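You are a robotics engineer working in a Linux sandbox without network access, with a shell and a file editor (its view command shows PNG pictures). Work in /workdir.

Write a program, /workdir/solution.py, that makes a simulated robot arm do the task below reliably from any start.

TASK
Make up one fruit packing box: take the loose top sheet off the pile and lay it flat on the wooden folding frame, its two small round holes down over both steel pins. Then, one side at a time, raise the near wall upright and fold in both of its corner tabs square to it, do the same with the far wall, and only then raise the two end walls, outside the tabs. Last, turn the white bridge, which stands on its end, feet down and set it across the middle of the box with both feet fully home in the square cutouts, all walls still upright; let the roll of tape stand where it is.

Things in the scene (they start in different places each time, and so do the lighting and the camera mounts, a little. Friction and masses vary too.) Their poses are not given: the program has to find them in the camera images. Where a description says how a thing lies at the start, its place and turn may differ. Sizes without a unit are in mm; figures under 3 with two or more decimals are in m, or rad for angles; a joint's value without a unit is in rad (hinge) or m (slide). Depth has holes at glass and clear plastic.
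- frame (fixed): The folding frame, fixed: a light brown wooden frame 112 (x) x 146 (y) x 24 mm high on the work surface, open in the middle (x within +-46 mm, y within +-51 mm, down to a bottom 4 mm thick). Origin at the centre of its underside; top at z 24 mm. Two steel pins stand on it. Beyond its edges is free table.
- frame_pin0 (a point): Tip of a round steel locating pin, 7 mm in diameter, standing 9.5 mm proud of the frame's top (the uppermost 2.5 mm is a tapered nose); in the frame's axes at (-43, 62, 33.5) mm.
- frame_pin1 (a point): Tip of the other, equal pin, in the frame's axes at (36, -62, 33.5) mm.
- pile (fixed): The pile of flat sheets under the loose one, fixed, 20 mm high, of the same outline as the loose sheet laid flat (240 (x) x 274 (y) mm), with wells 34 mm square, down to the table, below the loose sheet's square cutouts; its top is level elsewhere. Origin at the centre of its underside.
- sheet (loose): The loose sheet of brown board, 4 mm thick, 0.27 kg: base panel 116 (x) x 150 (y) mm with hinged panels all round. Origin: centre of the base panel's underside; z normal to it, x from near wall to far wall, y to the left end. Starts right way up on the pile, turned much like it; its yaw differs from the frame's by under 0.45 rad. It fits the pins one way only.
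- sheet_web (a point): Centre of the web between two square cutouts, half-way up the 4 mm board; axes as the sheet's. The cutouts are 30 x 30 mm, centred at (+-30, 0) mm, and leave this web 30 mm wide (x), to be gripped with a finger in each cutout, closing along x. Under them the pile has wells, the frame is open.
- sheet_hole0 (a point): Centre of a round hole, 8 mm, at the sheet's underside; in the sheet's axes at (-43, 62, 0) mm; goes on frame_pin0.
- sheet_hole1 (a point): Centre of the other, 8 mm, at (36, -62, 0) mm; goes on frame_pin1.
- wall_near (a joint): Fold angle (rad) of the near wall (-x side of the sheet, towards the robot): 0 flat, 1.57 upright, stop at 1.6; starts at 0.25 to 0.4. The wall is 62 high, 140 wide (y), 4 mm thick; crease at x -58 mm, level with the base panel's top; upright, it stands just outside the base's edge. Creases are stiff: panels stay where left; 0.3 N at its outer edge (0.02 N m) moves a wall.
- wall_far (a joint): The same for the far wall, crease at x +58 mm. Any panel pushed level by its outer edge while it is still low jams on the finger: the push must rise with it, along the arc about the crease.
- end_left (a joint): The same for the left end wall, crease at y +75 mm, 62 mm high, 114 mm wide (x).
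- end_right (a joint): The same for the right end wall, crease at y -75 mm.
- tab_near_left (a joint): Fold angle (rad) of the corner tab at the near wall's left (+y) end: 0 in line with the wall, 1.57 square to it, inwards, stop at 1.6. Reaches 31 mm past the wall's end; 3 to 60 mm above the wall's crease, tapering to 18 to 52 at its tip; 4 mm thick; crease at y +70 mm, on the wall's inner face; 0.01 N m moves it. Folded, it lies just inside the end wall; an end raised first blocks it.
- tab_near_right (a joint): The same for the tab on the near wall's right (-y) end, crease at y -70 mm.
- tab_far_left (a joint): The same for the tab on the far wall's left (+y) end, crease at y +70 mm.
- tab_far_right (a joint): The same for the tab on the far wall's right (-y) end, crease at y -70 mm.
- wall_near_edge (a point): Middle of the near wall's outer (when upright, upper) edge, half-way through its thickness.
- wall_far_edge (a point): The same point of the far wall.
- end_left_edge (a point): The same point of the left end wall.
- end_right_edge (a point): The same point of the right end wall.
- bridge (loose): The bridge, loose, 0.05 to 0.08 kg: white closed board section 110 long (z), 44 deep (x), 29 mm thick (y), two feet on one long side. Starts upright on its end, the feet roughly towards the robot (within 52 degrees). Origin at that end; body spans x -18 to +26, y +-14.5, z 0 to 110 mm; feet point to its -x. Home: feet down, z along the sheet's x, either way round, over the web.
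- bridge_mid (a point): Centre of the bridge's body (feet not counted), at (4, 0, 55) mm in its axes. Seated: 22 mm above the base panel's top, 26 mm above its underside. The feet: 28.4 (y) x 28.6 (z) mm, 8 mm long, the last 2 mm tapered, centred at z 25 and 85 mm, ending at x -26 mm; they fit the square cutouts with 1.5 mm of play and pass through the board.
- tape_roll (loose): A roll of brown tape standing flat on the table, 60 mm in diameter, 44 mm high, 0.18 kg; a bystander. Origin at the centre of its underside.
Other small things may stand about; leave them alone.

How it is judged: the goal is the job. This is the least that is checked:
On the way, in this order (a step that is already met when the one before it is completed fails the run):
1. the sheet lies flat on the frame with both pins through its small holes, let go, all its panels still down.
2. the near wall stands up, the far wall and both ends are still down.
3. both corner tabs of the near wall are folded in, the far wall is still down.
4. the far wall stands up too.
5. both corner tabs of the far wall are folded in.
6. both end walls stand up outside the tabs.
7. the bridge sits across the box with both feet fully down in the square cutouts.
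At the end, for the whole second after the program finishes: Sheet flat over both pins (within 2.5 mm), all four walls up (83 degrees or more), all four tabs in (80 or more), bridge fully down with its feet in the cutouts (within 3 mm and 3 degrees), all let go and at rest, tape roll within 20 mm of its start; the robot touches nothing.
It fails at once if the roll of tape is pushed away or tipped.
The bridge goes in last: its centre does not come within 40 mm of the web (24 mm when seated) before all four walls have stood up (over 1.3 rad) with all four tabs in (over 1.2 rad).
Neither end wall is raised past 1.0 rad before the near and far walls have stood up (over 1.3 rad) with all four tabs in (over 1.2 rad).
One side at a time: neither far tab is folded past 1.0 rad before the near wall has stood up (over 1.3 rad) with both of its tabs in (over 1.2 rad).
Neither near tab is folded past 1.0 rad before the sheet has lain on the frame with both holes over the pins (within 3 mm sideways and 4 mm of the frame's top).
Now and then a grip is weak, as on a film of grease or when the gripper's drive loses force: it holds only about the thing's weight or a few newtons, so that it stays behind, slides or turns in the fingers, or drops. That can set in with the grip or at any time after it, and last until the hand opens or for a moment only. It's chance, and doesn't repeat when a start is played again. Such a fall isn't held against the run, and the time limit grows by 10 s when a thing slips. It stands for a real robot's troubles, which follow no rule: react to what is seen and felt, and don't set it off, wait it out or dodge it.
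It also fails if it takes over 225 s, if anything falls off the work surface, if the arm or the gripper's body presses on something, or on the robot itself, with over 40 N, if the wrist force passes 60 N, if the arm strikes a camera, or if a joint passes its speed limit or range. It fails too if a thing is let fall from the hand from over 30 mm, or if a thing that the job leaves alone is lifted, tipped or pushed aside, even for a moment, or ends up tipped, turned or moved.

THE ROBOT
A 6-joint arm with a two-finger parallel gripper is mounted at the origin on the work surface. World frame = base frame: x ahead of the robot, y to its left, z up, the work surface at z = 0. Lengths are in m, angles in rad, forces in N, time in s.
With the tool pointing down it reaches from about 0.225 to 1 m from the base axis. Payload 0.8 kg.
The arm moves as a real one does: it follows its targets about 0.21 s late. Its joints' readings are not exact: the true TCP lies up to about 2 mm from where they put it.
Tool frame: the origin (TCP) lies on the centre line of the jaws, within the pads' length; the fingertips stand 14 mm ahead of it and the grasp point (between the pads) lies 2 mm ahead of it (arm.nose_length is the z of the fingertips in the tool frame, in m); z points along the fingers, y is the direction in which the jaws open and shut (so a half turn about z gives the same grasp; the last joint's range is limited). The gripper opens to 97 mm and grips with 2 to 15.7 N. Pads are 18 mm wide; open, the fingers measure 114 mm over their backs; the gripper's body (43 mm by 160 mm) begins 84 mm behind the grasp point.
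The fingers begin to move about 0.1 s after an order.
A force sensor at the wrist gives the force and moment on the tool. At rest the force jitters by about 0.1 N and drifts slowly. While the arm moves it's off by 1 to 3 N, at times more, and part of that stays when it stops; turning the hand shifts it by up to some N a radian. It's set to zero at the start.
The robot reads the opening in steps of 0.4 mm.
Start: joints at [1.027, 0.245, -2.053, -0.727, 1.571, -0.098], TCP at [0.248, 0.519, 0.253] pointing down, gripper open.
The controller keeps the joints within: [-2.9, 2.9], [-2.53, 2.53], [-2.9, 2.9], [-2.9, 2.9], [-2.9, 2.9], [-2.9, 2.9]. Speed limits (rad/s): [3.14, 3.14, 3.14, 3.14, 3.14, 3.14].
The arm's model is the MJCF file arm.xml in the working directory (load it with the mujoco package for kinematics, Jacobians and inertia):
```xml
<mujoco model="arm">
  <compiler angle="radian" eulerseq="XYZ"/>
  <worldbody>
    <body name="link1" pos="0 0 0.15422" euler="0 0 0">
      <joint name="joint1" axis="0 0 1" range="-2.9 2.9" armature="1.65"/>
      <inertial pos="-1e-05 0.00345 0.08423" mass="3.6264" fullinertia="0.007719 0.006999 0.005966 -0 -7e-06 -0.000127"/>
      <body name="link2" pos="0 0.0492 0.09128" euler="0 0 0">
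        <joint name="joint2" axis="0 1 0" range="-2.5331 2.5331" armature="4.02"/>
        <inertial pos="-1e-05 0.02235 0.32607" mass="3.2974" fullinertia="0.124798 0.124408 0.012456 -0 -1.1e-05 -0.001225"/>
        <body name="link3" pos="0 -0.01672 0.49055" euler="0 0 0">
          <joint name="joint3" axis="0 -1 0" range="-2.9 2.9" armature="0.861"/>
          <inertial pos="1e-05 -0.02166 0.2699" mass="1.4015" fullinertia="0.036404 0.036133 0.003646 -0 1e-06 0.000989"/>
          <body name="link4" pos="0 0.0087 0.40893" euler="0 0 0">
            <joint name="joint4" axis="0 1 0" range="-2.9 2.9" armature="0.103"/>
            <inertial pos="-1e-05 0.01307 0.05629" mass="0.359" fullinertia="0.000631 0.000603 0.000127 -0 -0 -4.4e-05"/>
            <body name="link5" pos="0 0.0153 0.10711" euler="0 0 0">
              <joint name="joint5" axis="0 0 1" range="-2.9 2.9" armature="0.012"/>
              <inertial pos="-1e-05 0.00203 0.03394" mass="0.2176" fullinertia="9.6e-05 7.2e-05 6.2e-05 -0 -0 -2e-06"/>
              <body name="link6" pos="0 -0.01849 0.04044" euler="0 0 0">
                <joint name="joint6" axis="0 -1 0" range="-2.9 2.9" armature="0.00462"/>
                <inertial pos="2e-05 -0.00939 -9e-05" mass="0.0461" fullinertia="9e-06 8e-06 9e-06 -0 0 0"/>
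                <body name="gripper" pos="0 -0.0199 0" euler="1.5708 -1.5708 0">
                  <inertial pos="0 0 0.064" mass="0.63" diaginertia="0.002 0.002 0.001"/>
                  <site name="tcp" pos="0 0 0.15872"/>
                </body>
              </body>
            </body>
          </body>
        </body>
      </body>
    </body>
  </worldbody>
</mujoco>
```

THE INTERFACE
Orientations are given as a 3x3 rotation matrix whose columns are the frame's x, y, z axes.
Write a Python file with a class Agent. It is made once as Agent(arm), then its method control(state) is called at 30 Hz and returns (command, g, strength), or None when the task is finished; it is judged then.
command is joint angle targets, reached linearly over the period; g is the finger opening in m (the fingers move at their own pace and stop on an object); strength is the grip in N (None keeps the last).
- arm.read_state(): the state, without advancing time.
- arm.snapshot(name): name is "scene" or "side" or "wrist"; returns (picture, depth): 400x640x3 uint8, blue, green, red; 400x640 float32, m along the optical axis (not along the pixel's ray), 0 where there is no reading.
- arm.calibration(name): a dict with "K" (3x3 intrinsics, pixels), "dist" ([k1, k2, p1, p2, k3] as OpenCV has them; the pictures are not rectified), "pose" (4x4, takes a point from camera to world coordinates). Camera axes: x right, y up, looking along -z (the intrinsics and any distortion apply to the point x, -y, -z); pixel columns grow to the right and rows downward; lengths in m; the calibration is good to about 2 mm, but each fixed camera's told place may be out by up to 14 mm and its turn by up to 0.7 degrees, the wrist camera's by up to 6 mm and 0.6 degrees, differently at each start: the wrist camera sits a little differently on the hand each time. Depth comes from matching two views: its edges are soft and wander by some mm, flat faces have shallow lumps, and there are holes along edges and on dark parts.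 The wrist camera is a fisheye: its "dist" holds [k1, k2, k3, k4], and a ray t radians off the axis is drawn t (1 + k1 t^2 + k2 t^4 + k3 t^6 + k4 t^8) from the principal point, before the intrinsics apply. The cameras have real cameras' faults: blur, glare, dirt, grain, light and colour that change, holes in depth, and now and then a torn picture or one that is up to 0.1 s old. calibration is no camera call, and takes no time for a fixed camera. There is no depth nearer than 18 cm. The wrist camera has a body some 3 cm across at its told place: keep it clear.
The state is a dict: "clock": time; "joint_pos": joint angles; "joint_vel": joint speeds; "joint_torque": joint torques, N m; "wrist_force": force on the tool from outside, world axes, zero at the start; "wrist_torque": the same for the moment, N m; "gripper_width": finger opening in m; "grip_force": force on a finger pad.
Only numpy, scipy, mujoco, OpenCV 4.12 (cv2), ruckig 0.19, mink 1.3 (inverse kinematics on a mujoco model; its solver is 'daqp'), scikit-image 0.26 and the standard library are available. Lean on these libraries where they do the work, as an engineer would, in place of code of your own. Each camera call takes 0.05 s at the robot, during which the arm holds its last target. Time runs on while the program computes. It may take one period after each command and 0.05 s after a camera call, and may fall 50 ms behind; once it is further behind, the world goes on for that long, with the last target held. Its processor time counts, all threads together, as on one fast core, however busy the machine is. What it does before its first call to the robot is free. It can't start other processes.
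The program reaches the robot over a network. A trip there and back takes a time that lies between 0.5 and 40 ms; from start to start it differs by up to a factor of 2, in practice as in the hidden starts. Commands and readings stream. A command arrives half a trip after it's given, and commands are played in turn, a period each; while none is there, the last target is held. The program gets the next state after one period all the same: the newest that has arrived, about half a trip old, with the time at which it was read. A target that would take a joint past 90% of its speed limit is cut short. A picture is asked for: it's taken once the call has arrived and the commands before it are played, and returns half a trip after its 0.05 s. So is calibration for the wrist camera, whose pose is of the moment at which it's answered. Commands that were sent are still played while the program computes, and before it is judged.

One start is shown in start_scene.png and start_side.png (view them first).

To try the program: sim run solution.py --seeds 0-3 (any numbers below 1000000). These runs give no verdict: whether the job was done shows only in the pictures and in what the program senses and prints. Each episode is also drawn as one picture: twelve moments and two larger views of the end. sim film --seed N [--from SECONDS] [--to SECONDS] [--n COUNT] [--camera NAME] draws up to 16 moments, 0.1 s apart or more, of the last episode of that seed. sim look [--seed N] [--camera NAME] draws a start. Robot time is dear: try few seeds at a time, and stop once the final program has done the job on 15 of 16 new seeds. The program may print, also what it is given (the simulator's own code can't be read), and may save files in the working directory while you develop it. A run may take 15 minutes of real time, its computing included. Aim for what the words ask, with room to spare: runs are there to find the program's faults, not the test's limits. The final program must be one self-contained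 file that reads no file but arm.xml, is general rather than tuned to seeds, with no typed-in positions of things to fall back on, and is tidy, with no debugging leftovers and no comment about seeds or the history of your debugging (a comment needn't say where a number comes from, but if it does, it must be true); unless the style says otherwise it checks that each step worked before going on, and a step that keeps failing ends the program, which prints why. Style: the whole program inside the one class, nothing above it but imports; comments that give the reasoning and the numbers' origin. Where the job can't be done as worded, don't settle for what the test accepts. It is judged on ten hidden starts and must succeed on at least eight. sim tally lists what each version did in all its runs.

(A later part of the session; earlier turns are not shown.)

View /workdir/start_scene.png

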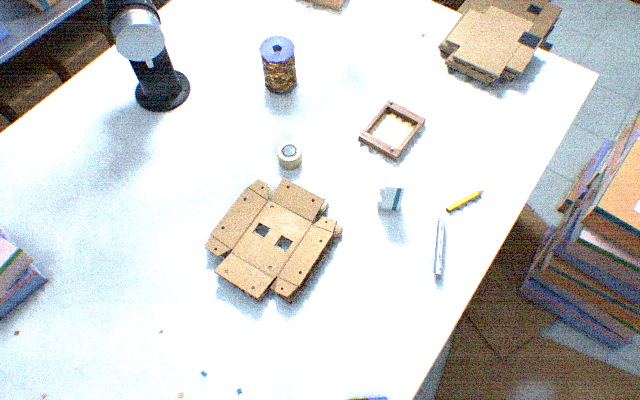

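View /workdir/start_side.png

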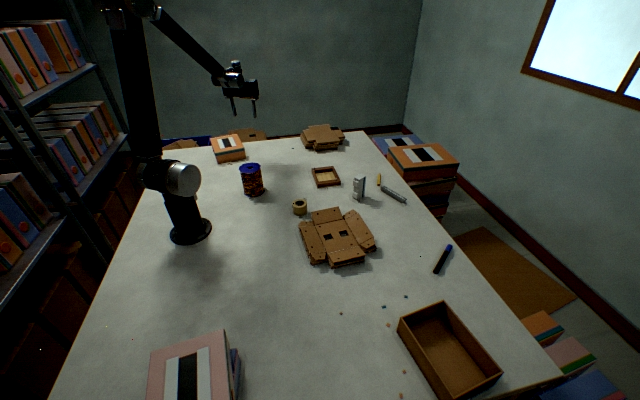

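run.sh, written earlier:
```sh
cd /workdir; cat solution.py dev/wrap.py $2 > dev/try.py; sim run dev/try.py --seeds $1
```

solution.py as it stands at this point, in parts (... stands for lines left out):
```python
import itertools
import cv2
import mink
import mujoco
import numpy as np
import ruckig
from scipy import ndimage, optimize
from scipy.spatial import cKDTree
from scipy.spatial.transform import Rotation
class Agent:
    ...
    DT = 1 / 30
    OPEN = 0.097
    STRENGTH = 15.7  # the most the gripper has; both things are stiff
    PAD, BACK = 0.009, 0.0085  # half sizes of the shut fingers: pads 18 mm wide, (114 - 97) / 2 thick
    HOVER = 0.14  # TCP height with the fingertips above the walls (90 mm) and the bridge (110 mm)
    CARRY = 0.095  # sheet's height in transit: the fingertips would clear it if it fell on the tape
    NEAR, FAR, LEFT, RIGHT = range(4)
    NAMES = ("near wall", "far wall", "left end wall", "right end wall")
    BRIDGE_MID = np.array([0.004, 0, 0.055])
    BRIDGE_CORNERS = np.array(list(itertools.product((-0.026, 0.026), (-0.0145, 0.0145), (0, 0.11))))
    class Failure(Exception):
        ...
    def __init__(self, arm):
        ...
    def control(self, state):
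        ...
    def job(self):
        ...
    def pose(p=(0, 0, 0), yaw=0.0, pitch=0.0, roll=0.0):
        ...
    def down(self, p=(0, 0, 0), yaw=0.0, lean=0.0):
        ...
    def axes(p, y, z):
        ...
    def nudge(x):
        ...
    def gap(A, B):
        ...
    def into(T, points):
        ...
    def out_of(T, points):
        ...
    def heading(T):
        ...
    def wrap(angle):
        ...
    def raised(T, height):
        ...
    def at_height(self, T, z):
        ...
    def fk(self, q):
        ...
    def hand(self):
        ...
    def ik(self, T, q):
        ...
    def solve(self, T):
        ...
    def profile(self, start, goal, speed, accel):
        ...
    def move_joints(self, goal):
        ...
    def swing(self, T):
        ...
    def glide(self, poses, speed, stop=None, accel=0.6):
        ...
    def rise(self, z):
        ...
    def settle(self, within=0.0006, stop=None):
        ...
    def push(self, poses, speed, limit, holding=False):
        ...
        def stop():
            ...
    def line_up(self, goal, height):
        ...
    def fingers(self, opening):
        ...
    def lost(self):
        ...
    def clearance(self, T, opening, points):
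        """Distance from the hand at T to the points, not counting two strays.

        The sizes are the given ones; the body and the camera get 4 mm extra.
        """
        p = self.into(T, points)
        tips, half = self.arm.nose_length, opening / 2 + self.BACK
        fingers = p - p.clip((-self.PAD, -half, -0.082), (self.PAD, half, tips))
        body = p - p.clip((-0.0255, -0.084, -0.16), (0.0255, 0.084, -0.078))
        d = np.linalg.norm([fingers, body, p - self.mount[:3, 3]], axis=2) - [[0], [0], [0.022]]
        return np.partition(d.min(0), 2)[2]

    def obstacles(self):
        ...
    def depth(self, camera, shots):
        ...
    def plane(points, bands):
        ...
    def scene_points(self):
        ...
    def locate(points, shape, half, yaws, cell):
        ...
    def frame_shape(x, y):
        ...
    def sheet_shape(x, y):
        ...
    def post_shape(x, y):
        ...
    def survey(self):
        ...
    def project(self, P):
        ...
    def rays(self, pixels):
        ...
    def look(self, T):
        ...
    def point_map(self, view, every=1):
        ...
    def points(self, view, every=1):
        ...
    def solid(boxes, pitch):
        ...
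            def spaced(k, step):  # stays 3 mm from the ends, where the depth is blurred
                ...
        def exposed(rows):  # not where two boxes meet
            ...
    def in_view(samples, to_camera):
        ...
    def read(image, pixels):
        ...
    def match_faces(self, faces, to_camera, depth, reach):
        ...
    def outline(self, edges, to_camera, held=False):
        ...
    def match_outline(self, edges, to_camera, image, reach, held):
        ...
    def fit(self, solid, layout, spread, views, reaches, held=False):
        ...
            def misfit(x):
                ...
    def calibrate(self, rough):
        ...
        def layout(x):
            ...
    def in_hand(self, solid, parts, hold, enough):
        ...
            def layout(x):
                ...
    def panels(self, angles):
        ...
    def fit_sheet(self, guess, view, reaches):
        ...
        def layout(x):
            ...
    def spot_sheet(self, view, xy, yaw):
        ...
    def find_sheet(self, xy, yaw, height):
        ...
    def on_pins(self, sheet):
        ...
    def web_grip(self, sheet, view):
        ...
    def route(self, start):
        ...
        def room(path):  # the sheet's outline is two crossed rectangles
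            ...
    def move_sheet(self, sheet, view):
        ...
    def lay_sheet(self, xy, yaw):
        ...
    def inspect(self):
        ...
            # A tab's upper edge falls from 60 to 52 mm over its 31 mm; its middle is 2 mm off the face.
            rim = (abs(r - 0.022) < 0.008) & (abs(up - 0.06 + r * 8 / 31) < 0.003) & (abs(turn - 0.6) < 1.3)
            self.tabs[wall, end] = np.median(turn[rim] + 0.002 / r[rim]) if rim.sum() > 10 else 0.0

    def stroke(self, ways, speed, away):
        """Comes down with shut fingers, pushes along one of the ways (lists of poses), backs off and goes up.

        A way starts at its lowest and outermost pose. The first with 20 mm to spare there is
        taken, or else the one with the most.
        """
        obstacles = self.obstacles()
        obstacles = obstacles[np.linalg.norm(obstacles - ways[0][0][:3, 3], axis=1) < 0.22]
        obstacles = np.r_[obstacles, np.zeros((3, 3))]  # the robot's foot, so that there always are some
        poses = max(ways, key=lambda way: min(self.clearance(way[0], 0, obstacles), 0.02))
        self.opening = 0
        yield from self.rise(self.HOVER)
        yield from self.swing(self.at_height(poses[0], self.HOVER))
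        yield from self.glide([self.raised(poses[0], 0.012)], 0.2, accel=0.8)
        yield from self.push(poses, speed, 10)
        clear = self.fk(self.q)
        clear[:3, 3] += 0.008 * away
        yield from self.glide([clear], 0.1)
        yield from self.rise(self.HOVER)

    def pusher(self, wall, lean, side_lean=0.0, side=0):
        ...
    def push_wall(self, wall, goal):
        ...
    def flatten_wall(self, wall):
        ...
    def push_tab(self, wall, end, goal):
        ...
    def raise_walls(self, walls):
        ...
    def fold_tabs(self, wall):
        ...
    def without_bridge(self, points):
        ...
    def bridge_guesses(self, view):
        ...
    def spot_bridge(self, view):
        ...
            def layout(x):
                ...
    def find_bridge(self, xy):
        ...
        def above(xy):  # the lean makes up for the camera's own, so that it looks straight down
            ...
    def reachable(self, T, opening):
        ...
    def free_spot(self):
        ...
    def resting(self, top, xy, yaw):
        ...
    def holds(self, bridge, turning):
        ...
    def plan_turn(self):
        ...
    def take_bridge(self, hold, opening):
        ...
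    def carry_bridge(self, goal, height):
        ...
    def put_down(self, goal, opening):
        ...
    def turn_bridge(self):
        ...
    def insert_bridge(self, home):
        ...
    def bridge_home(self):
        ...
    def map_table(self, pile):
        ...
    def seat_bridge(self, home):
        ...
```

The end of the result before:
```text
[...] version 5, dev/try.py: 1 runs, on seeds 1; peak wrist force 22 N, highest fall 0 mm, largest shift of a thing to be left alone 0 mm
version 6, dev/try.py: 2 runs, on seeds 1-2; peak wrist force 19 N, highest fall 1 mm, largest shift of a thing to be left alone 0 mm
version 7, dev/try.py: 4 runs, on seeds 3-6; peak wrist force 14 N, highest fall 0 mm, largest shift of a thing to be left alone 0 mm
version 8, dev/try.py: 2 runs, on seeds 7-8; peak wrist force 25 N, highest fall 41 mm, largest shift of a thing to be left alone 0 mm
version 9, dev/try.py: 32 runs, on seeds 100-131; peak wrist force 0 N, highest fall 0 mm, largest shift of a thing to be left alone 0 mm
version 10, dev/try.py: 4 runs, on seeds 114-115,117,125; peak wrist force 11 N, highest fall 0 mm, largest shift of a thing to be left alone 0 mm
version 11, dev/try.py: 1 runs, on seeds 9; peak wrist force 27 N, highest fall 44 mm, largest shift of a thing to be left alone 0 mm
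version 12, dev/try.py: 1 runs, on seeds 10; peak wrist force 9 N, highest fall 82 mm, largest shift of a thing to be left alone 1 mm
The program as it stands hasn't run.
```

```bash
cd /workdir && python - <<'E'
s=open('solution.py').read()
a='''        A way starts at its lowest and outermost pose. The first with 20 mm to spare there is
        taken, or else the one with the most.
        """
        obstacles = self.obstacles()
        obstacles = obstacles[np.linalg.norm(obstacles - ways[0][0][:3, 3], axis=1) < 0.22]
        obstacles = np.r_[obstacles, np.zeros((3, 3))]  # the robot's foot, so that there always are some
'''
b='''        The hand is nearest to the clutter at a way's start. The first way with 20 mm to spare there
        is taken, or else the one with the most.
        """
        obstacles = self.obstacles()
        obstacles = obstacles[np.linalg.norm(obstacles - ways[0][0][:3, 3], axis=1) < 0.22]
'''
assert a in s; s=s.replace(a,b)
a='''        p = self.into(T, points)
        tips, half'''
b='''        if len(points) < 3:
            return np.inf
        p = self.into(T, points)
        tips, half'''
assert a in s; s=s.replace(a,b)
open('solution.py','w').write(s)
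E
bash dev/run.sh 200-203
```

```text
seed 200: ran (119.73 s, 0.89 s of it while the program computed)
  peaks (forces smoothed over 0.04 s; joint_speed as a share of its limit): {'wrist_N': 11.17, 'joint_speed': 0.76}
  printed:
      11.3 frame [ 571.2 -178.3    0.4] -0.12 mount [ 2.5  2.2 -1.5 -0.7  0.9 11.6] (np.float64(274.25), np.float64(172.75))
      14.1 bridge [-127.9  129.3   31.1] up(deg) [-0.2  0.2 89.7]
      18.0 sheet [-49.5 360.5  -4.4  -1.1   1.5 -61.4] [22.2 18.6 15.3 15.4] (np.float64(651.0), np.float64(185.0))
      18.0 web [ 1.8  1.6 14. ]
      22.3 route z 0.095 bow [53.  35.5]
      25.8 in_hand [ 0.6 -0.2 -1.4  0.  -9.9 -0.9] 85.0
      28.2 line_up miss [ 0.4 -0.1  0.3]
      33.0 sheet [-0.2  0.1  0.2 -1.7  1.6  1.3] [20.9 17.4 15.1 13.5] (np.float64(661.0), np.float64(227.0))
      39.9 walls [88.9 17.4 14.3 12.8] tabs [2.5 1.8 0.  0. ]
      44.2 way 2 20 maxF 3.4
      50.5 walls [92.9 17.4 13.8 13.1] tabs [89.7 91.3  0.   0. ]
      57.6 walls [92.9 88.5 14.2 13.1] tabs [89.7 91.8  1.7  0.3]
      68.8 walls [92.3 88.8 13.7 13.2] tabs [90.5 90.4 91.4 91.4]
      81.3 walls [92.6 88.8 88.8 88.9] tabs [84.3 84.9 83.6 86.4]
      84.0 bridge [-128.   129.4   31.1] up(deg) [-0.2  0.1 89.7]
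      88.3 took 28.9 lean 40 q6 0.37
      97.1 push stopped 0.012 3 [-0.8 -0.2  1.3]
     101.5 bridge [-185.2   10.7    6.9] up(deg) [89.8 -0.2 -0.1]
     105.5 took 28.9 lean 0 q6 -1.54
     108.4 in_hand [ 0.4 -0.  -0.9 -0.   9.9  0. ] 76.0
     110.1 line_up miss [ 0.3 -0.   0.3]
     113.5 push stopped 0.012 7 [ 0.2 -0.1  0.8]
     116.3 bridge [ 0.6  0.5 26.3] up(deg) [89.9 -0.1 -0. ]
     118.1 walls [92.6 88.8 88.9 89. ] tabs [84.1 85.2 83.9 86.7]
    The box is made up.
    dev/data/r_571_-178.pkl
seed 201: ran (120.02 s, 0.98 s of it while the program computed)
  peaks (forces smoothed over 0.04 s; joint_speed as a share of its limit): {'wrist_N': 7.87, 'joint_speed': 0.76}
  printed:
      11.1 frame [ 544.  -252.9    0.3] 0.02 mount [ 2.5  0.6 -3.7  0.3 -6.1 -3. ] (np.float64(278.75), np.float64(170.5))
      13.8 bridge [-43.3 227.3  31. ] up(deg) [-0.1  0.1 89.8]
      17.7 sheet [  26.8  417.1   -4.3   -0.7    1.8 -131.4] [14.1 21.  16.1 15. ] (np.float64(663.0), np.float64(191.0))
      17.7 web [-4.6  0.7 14. ]
      22.5 route z 0.095 bow [94.7 37.4]
      26.6 in_hand [-0.5 -0.1  0.4  0.  -2.2 -2.5] 98.0
      29.0 line_up miss [ 0.3 -0.1  0.3]
      31.6 push stopped 0.018 7 [-0.6  0.3  0.6]
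      34.3 sheet [-0.5 -0.   0.1 -1.6  0.3  0. ] [14.1 20.7 16.5 14.9] (np.float64(684.0), np.float64(225.0))
      41.2 walls [88.4 20.7 15.7 14.5] tabs [1.  2.3 0.  0. ]
      52.5 walls [88.4 20.7 16.  14.6] tabs [89.6 93.2  0.   0. ]
      59.5 walls [88.1 88.  15.7 14.6] tabs [90.4 92.9  2.4  0.3]
      70.7 walls [88.  88.  15.8 14.6] tabs [89.6 93.1 89.9 92.2]
      75.9 way 8 20 maxF 3.3
      82.9 walls [88.3 88.1 88.9 88.4] tabs [85.3 83.1 82.5 86.9]
      85.5 bridge [-43.2 227.6  31. ] up(deg) [-0.1  0.4 89.6]
      89.8 took 28.9 lean 40 q6 -0.39
      97.2 push stopped 0.012 3 [-0.1 -0.3  2. ]
     101.5 bridge [153.4  83.6   5.8] up(deg) [89.6 -0.3 -0.1]
     105.4 took 28.9 lean 0 q6 1.26
     108.5 in_hand [ 0.2  0.1 -0.2  0.   0.2 -1.2] 77.0
     110.4 line_up miss [ 0.2 -0.2  0.3]
     113.8 push stopped 0.012 7 [ 0.2 -0.1  0.9]
     116.5 bridge [ 1.2 -0.5 26.2] up(deg) [89.3  0.7 -0. ]
     118.4 walls [88.2 88.1 88.9 88.4] tabs [85.1 83.9 82.7 86.2]
    The box is made up.
    dev/data/r_544_-253.pkl
seed 202: ran (118.83 s, 1.01 s of it while the program computed)
  peaks (forces smoothed over 0.04 s; joint_speed as a share of its limit): {'wrist_N': 9.9, 'joint_speed': 0.76}
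  printed:
      11.1 frame [ 486.1 -287.2    0.2] 0.06 mount [ 4.1 -3.3 -3.7 -0.4 -5.3  3.2] (np.float64(279.5), np.float64(179.5))
      13.8 bridge [208.2 235.5  30.5] up(deg) [-0.2  0.3 89.6]
      17.8 sheet [ 77.4 493.5  -4.5  -1.2   1.6 134.6] [17.1 19.  18.4 15.5] (np.float64(669.0), np.float64(177.0))
      17.8 web [-4.   2.2 14. ]
      22.9 route z 0.095 bow [-22.7  49.9]
      26.8 in_hand [-0.5 -0.1 -0.6  0.  -5.6  0.6] 93.0
      29.2 line_up miss [ 0.3 -0.1  0.2]
      34.5 sheet [-0.5 -0.1  0.2 -1.8  0.8 -0.5] [17.  19.  18.5 15.5] (np.float64(683.0), np.float64(233.0))
      41.1 walls [88.7 19.  17.4 15.2] tabs [-0.6  2.5  0.   0. ]
      52.5 walls [88.7 19.  17.9 15.1] tabs [90.4 94.4  0.   0. ]
      59.3 walls [88.5 88.2 17.7 15.1] tabs [90.2 94.4  3.6  0.1]
      70.6 walls [88.5 88.2 17.9 15.2] tabs [90.1 94.5 91.3 91.8]
      82.7 walls [88.8 88.  88.7 88.7] tabs [83.4 87.  82.2 86. ]
      85.5 bridge [207.9 235.   30.5] up(deg) [-0.2 -0.2 89.7]
      90.0 took 28.9 lean 40 q6 0.41
      96.2 push stopped 0.012 3 [ 0.1 -0.2  1.6]
     100.5 bridge [175.4 196.5   5.7] up(deg) [89.9 -0.  -0.1]
     104.2 took 28.9 lean 0 q6 -1.26
     107.3 in_hand [ 0.8  0.  -0.6  0.   6.3 -1.5] 71.0
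     109.0 line_up miss [ 0.3 -0.1  0.3]
     112.6 push stopped 0.012 7 [ 0.1 -0.1  0.6]
     115.3 bridge [-0.1  0.  26.2] up(deg) [89.9 -0.  -0. ]
     117.3 walls [88.8 88.  88.7 88.7] tabs [83.8 86.9 82.8 86.1]
    The box is made up.
    dev/data/r_486_-287.pkl
seed 203: ran (120.08 s, 0.92 s of it while the program computed)
  peaks (forces smoothed over 0.04 s; joint_speed as a share of its limit): {'wrist_N': 6.22, 'joint_speed': 0.76}
  printed:
      11.2 frame [ 605.  -228.3    0. ] -0.1 mount [-0.4 -0.4 -6.9 -5.2  0.9  3. ] (np.float64(279.0), np.float64(177.0))
      14.0 bridge [-169.3  210.8   31.3] up(deg) [ 0.1 -0.1 89.8]
      18.1 sheet [-163.9  441.6   -4.1   -1.2    1.6  206.6] [21.4 16.1 22.4 18.4] (np.float64(666.0), np.float64(194.0))
      18.1 web [-3.8  3.1 14. ]
      22.9 route z 0.095 bow [65.8 64.4]
      27.1 in_hand [-0.  -0.   0.2  0.  -6.3  0.5] 96.0
      29.4 line_up miss [ 0.4 -0.1  0.3]
      31.6 push stopped 0.018 7 [-0.4  0.2  0.4]
      34.2 sheet [-0.3 -0.1  0.1 -1.9 -0.1 -1. ] [21.5 15.9 22.5 18.3] (np.float64(686.0), np.float64(178.0))
      41.1 walls [88.8 15.9 21.8 18. ] tabs [1.  0.4 0.  0. ]
      52.4 walls [88.8 15.9 21.7 18.1] tabs [92.1 90.   0.   0. ]
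      59.6 walls [88.9 88.  21.7 18.1] tabs [92.9 89.7  1.1  1.3]
      70.7 walls [88.6 88.2 21.6 18.1] tabs [93.3 90.1 90.4 91.2]
      82.9 walls [88.6 88.2 88.7 88.5] tabs [86.8 83.5 83.2 84.8]
      85.6 bridge [-169.6  211.5   31.3] up(deg) [-0.   0.5 89.5]
      89.9 took 28.9 lean 40 q6 -0.3
      90.0 weak 4.963399171829224 0.028917
     102.1 bridge [-205.2   87.9    6.6] up(deg) [89.9 -0.1 -0.1]
     106.0 took 28.9 lean 0 q6 -1.46
     106.1 weak 9.219410419464111 0.028917
     109.0 in_hand [ 0.8  0.  -0.2 -0.  -7.8 -0.8] 70.0
     110.6 line_up miss [ 0.2 -0.3  0.4]
     116.7 bridge [ 0.  -0.4 26.2] up(deg) [89.8  0.2  0. ]
     118.5 walls [88.6 88.2 88.5 88.4] tabs [85.7 83.  83.4 85.4]
    The box is made up.
    dev/data/r_605_-228.pkl
seed 200 drawn, picture: /workdir/pics/film_60_200.png
seed 201 drawn, picture: /workdir/pics/film_60_201.png
seed 202 drawn, picture: /workdir/pics/film_60_202.png
seed 203 drawn, picture: /workdir/pics/film_60_203.png
4 run
```

View /workdir/pics/film_60_200.png

```bash
cd /workdir && sim tally | tail -3
```

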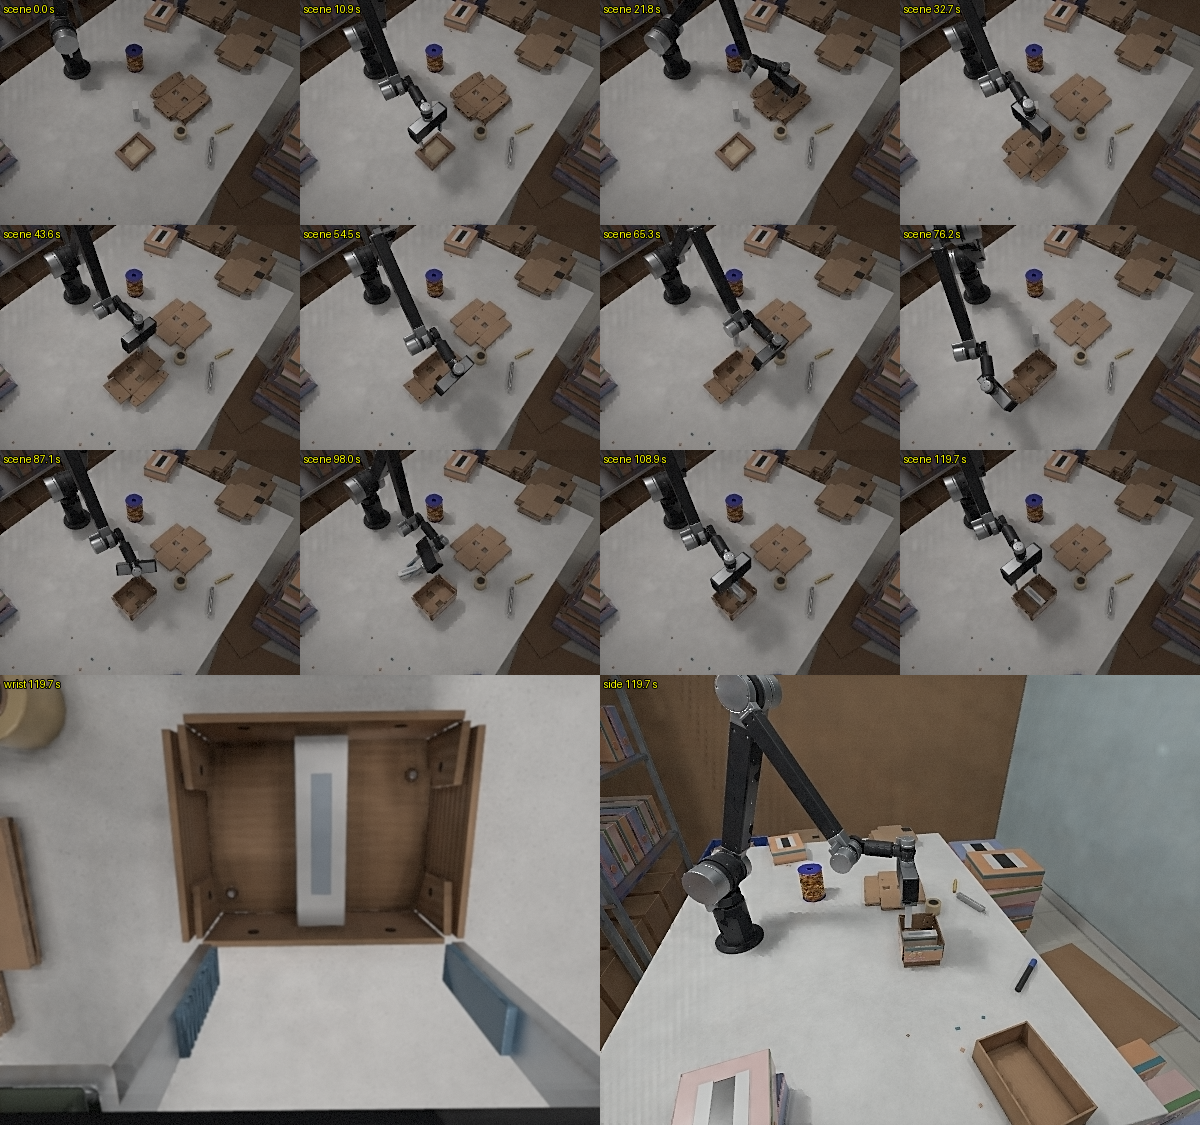

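```text
version 12, dev/try.py: 1 runs, on seeds 10; peak wrist force 9 N, highest fall 82 mm, largest shift of a thing to be left alone 1 mm
version 13, dev/try.py: 4 runs, on seeds 200-203; peak wrist force 11 N, highest fall 0 mm, largest shift of a thing to be left alone 0 mm
The program as it stands hasn't run.
```

```bash
cd /workdir && sim run solution.py --seeds 204-207; sim run solution.py --seeds 208-211; sim tally | tail -2
```

```text
seed 204: ran (120.27 s, 0.82 s of it while the program computed)
  peaks (forces smoothed over 0.04 s; joint_speed as a share of its limit): {'wrist_N': 14.6, 'joint_speed': 0.76}
  printed:
    The box is made up.
seed 205: ran (121.1 s, 0.84 s of it while the program computed)
  peaks (forces smoothed over 0.04 s; joint_speed as a share of its limit): {'wrist_N': 9.24, 'joint_speed': 0.76}
  printed:
    The box is made up.
seed 206: ran (121.86 s, 0.82 s of it while the program computed)
  peaks (forces smoothed over 0.04 s; joint_speed as a share of its limit): {'wrist_N': 16.3, 'joint_speed': 0.76}
  printed:
    The box is made up.
seed 207: ran (120.78 s, 0.87 s of it while the program computed)
  peaks (forces smoothed over 0.04 s; joint_speed as a share of its limit): {'wrist_N': 18.57, 'joint_speed': 0.76}
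  printed:
    The box is made up.
seed 204 drawn, picture: /workdir/pics/film_64_204.png
seed 205 drawn, picture: /workdir/pics/film_64_205.png
seed 206 drawn, picture: /workdir/pics/film_64_206.png
seed 207 drawn, picture: /workdir/pics/film_64_207.png
4 run
seed 208: ran (135.39 s, 1.14 s of it while the program computed)
  peaks (forces smoothed over 0.04 s; joint_speed as a share of its limit): {'wrist_N': 9.51, 'joint_speed': 0.76}
  printed:
    The box is made up.
seed 209: ran (122.69 s, 0.92 s of it while the program computed)
  peaks (forces smoothed over 0.04 s; joint_speed as a share of its limit): {'wrist_N': 11.93, 'joint_speed': 0.76}
  printed:
    The box is made up.
seed 210: ran (118.91 s, 0.92 s of it while the program computed)
  peaks (forces smoothed over 0.04 s; joint_speed as a share of its limit): {'wrist_N': 14.5, 'joint_speed': 0.76}
  printed:
    The box is made up.
seed 211: ran (117.2 s, 0.92 s of it while the program computed)
  peaks (forces smoothed over 0.04 s; joint_speed as a share of its limit): {'wrist_N': 5.18, 'joint_speed': 0.76}
  printed:
    The box is made up.
seed 208 drawn, picture: /workdir/pics/film_68_208.png
seed 209 drawn, picture: /workdir/pics/film_68_209.png
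seed 210 drawn, picture: /workdir/pics/film_68_210.png
seed 211 drawn, picture: /workdir/pics/film_68_211.png
4 run
version 13, dev/try.py: 4 runs, on seeds 200-203; peak wrist force 11 N, highest fall 0 mm, largest shift of a thing to be left alone 0 mm
version 14, solution.py as it stands: 8 runs, on seeds 204-211; peak wrist force 19 N, highest fall 11 mm, largest shift of a thing to be left alone 0 mm
```

```bash
cd /workdir && sim run solution.py --seeds 212-215; sim tally | tail -1; python - <<'E'
import cv2,glob,numpy as np
ims=[]
for s in range(204,216):
    f=sorted(glob.glob(f'pics/film_*_{s}.png'))[-1]
    im=cv2.imread(f)[675:1000,80:560].astype(np.float32)
    im=(im*min(4,150/im.mean())).clip(0,255).astype('u1')
    cv2.putText(im,str(s),(5,315),0,0.8,(0,0,255),2); ims.append(im)
cv2.imwrite('dev/ends.png',np.vstack([np.hstack(ims[i:i+3]) for i in range(0,12,3)]))
E
```

View /workdir/dev/ends.png

View /workdir/pics/film_68_208.png

```text
seed 212: ran (121.83 s, 0.81 s of it while the program computed)
  peaks (forces smoothed over 0.04 s; joint_speed as a share of its limit): {'wrist_N': 8.42, 'joint_speed': 0.76}
  printed:
    The box is made up.
seed 213: ran (119.62 s, 0.82 s of it while the program computed)
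  peaks (forces smoothed over 0.04 s; joint_speed as a share of its limit): {'wrist_N': 7.78, 'joint_speed': 0.76}
  printed:
    The box is made up.
seed 214: ran (121.79 s, 1.1 s of it while the program computed)
  peaks (forces smoothed over 0.04 s; joint_speed as a share of its limit): {'wrist_N': 12.84, 'joint_speed': 0.76}
  printed:
    The box is made up.
seed 215: ran (118.85 s, 0.82 s of it while the program computed)
  peaks (forces smoothed over 0.04 s; joint_speed as a share of its limit): {'wrist_N': 8.89, 'joint_speed': 0.76}
  printed:
    The box is made up.
seed 212 drawn, picture: /workdir/pics/film_72_212.png
seed 213 drawn, picture: /workdir/pics/film_72_213.png
seed 214 drawn, picture: /workdir/pics/film_72_214.png
seed 215 drawn, picture: /workdir/pics/film_72_215.png
4 run
version 14, solution.py as it stands: 12 runs, on seeds 204-215; peak wrist force 19 N, highest fall 11 mm, largest shift of a thing to be left alone 0 mm
```

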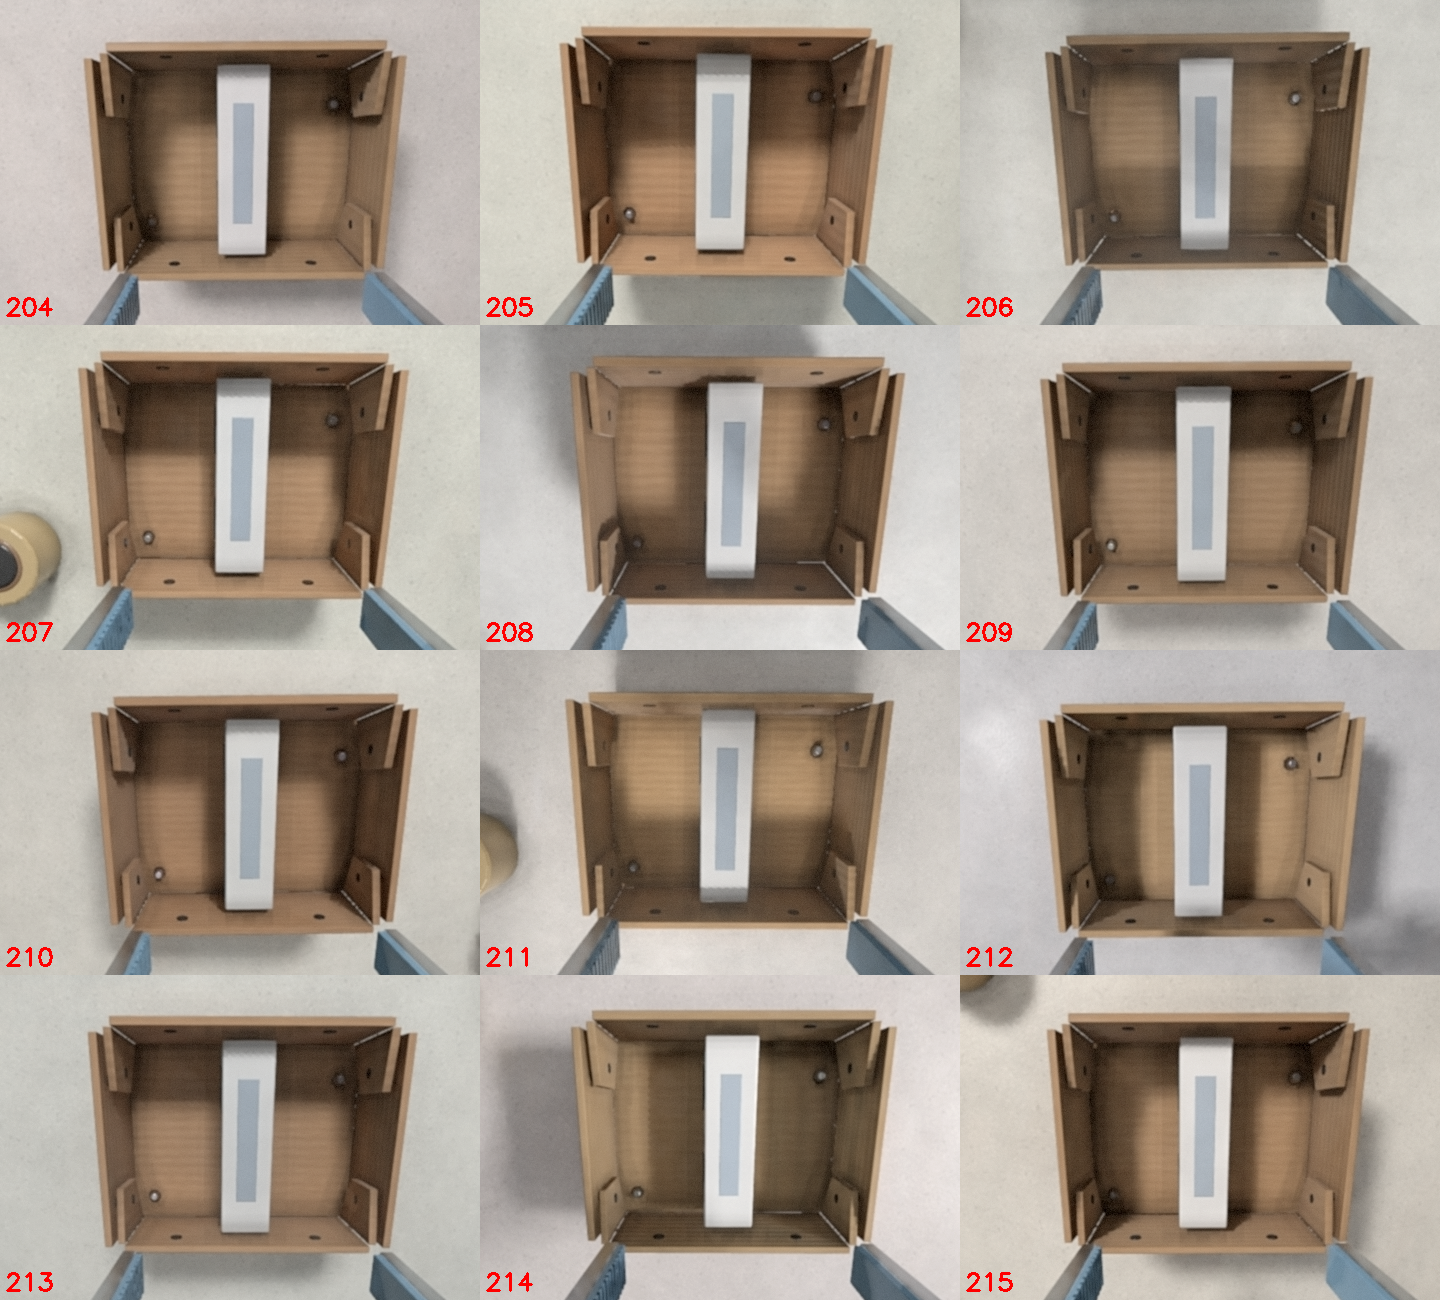

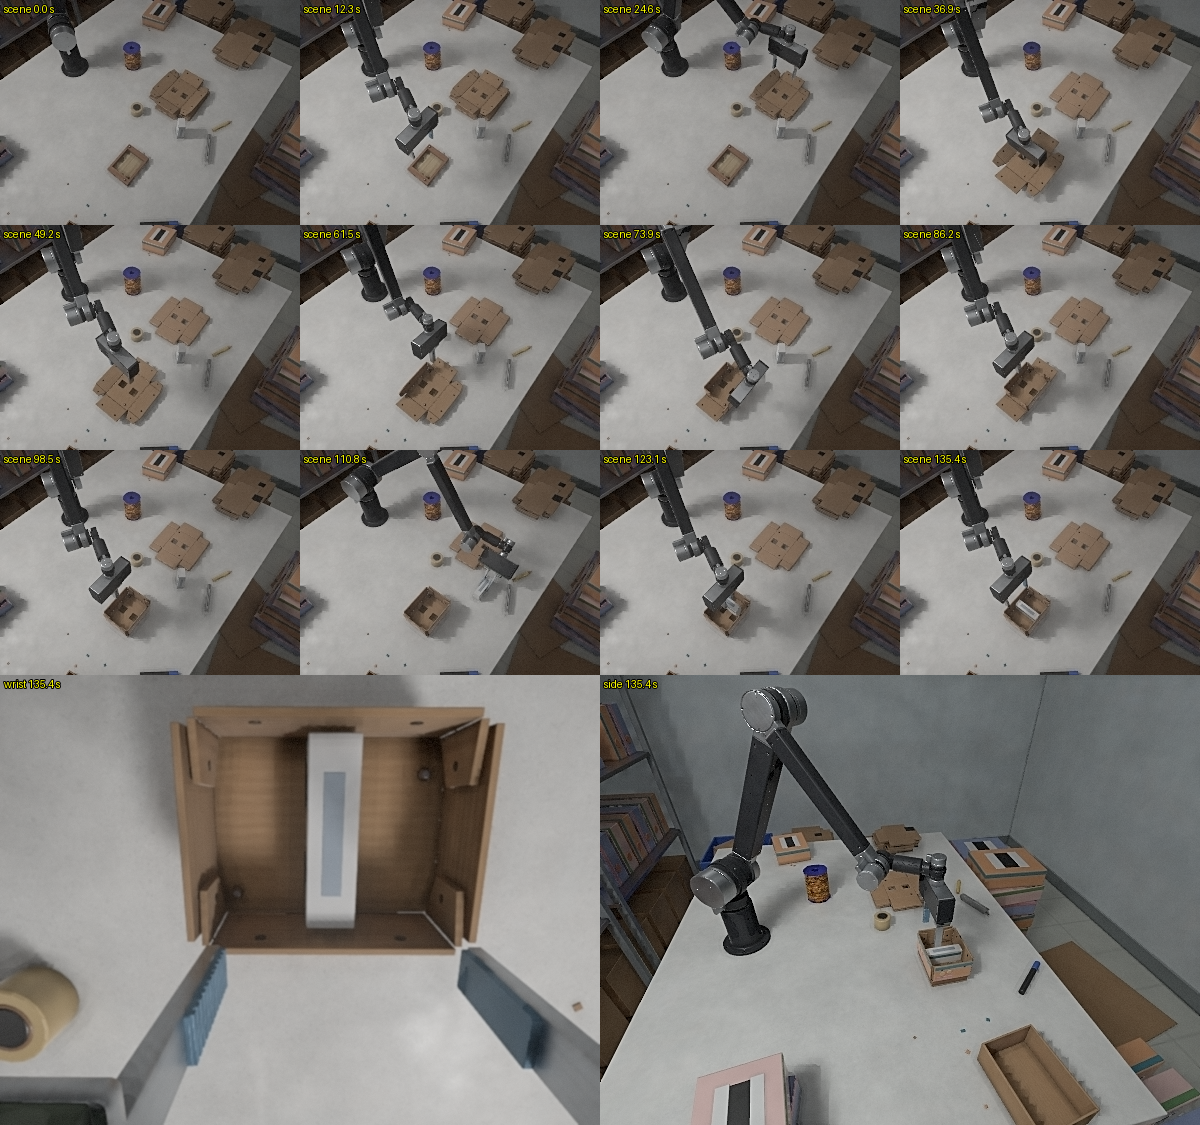

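```bash
cd /workdir && sim film --seed 208 --from 20 --to 24.5 --n 12 --camera side; python -m pyflakes solution.py 2>&1 | head; awk 'length>120' solution.py | wc -l; grep -n -i "seed\|debug\|pickle\|open(" solution.py
```

```text
picture: /workdir/pics/part_2_208.png
0
```

View /workdir/pics/part_2_208.png

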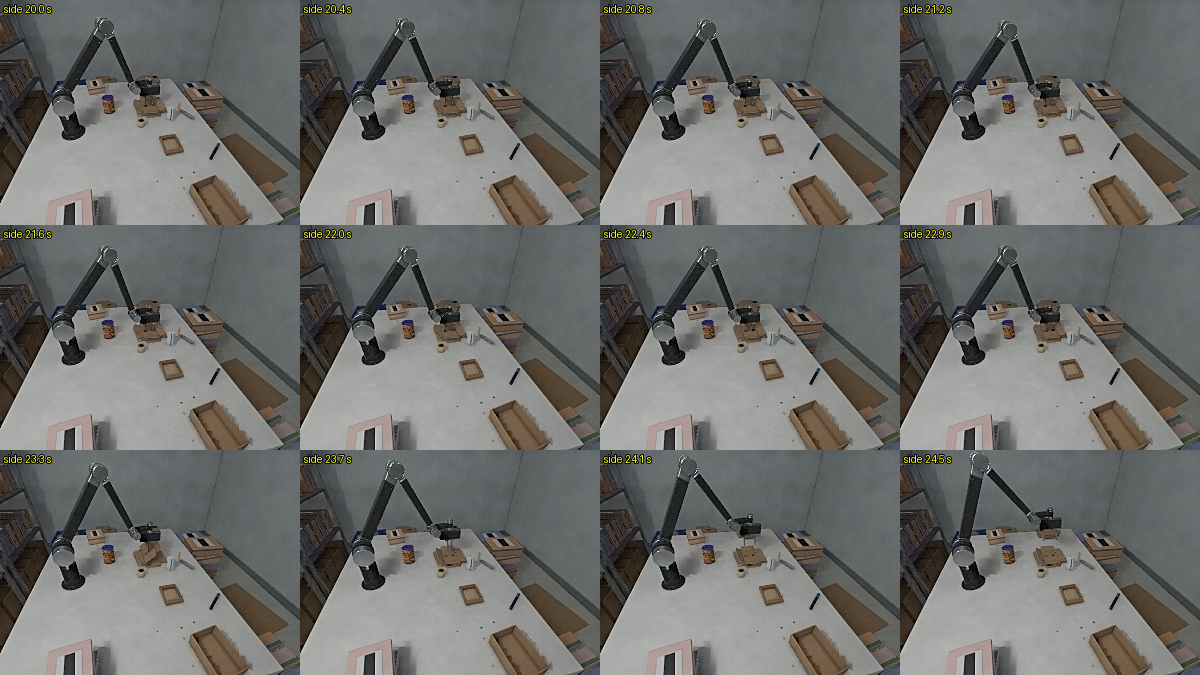

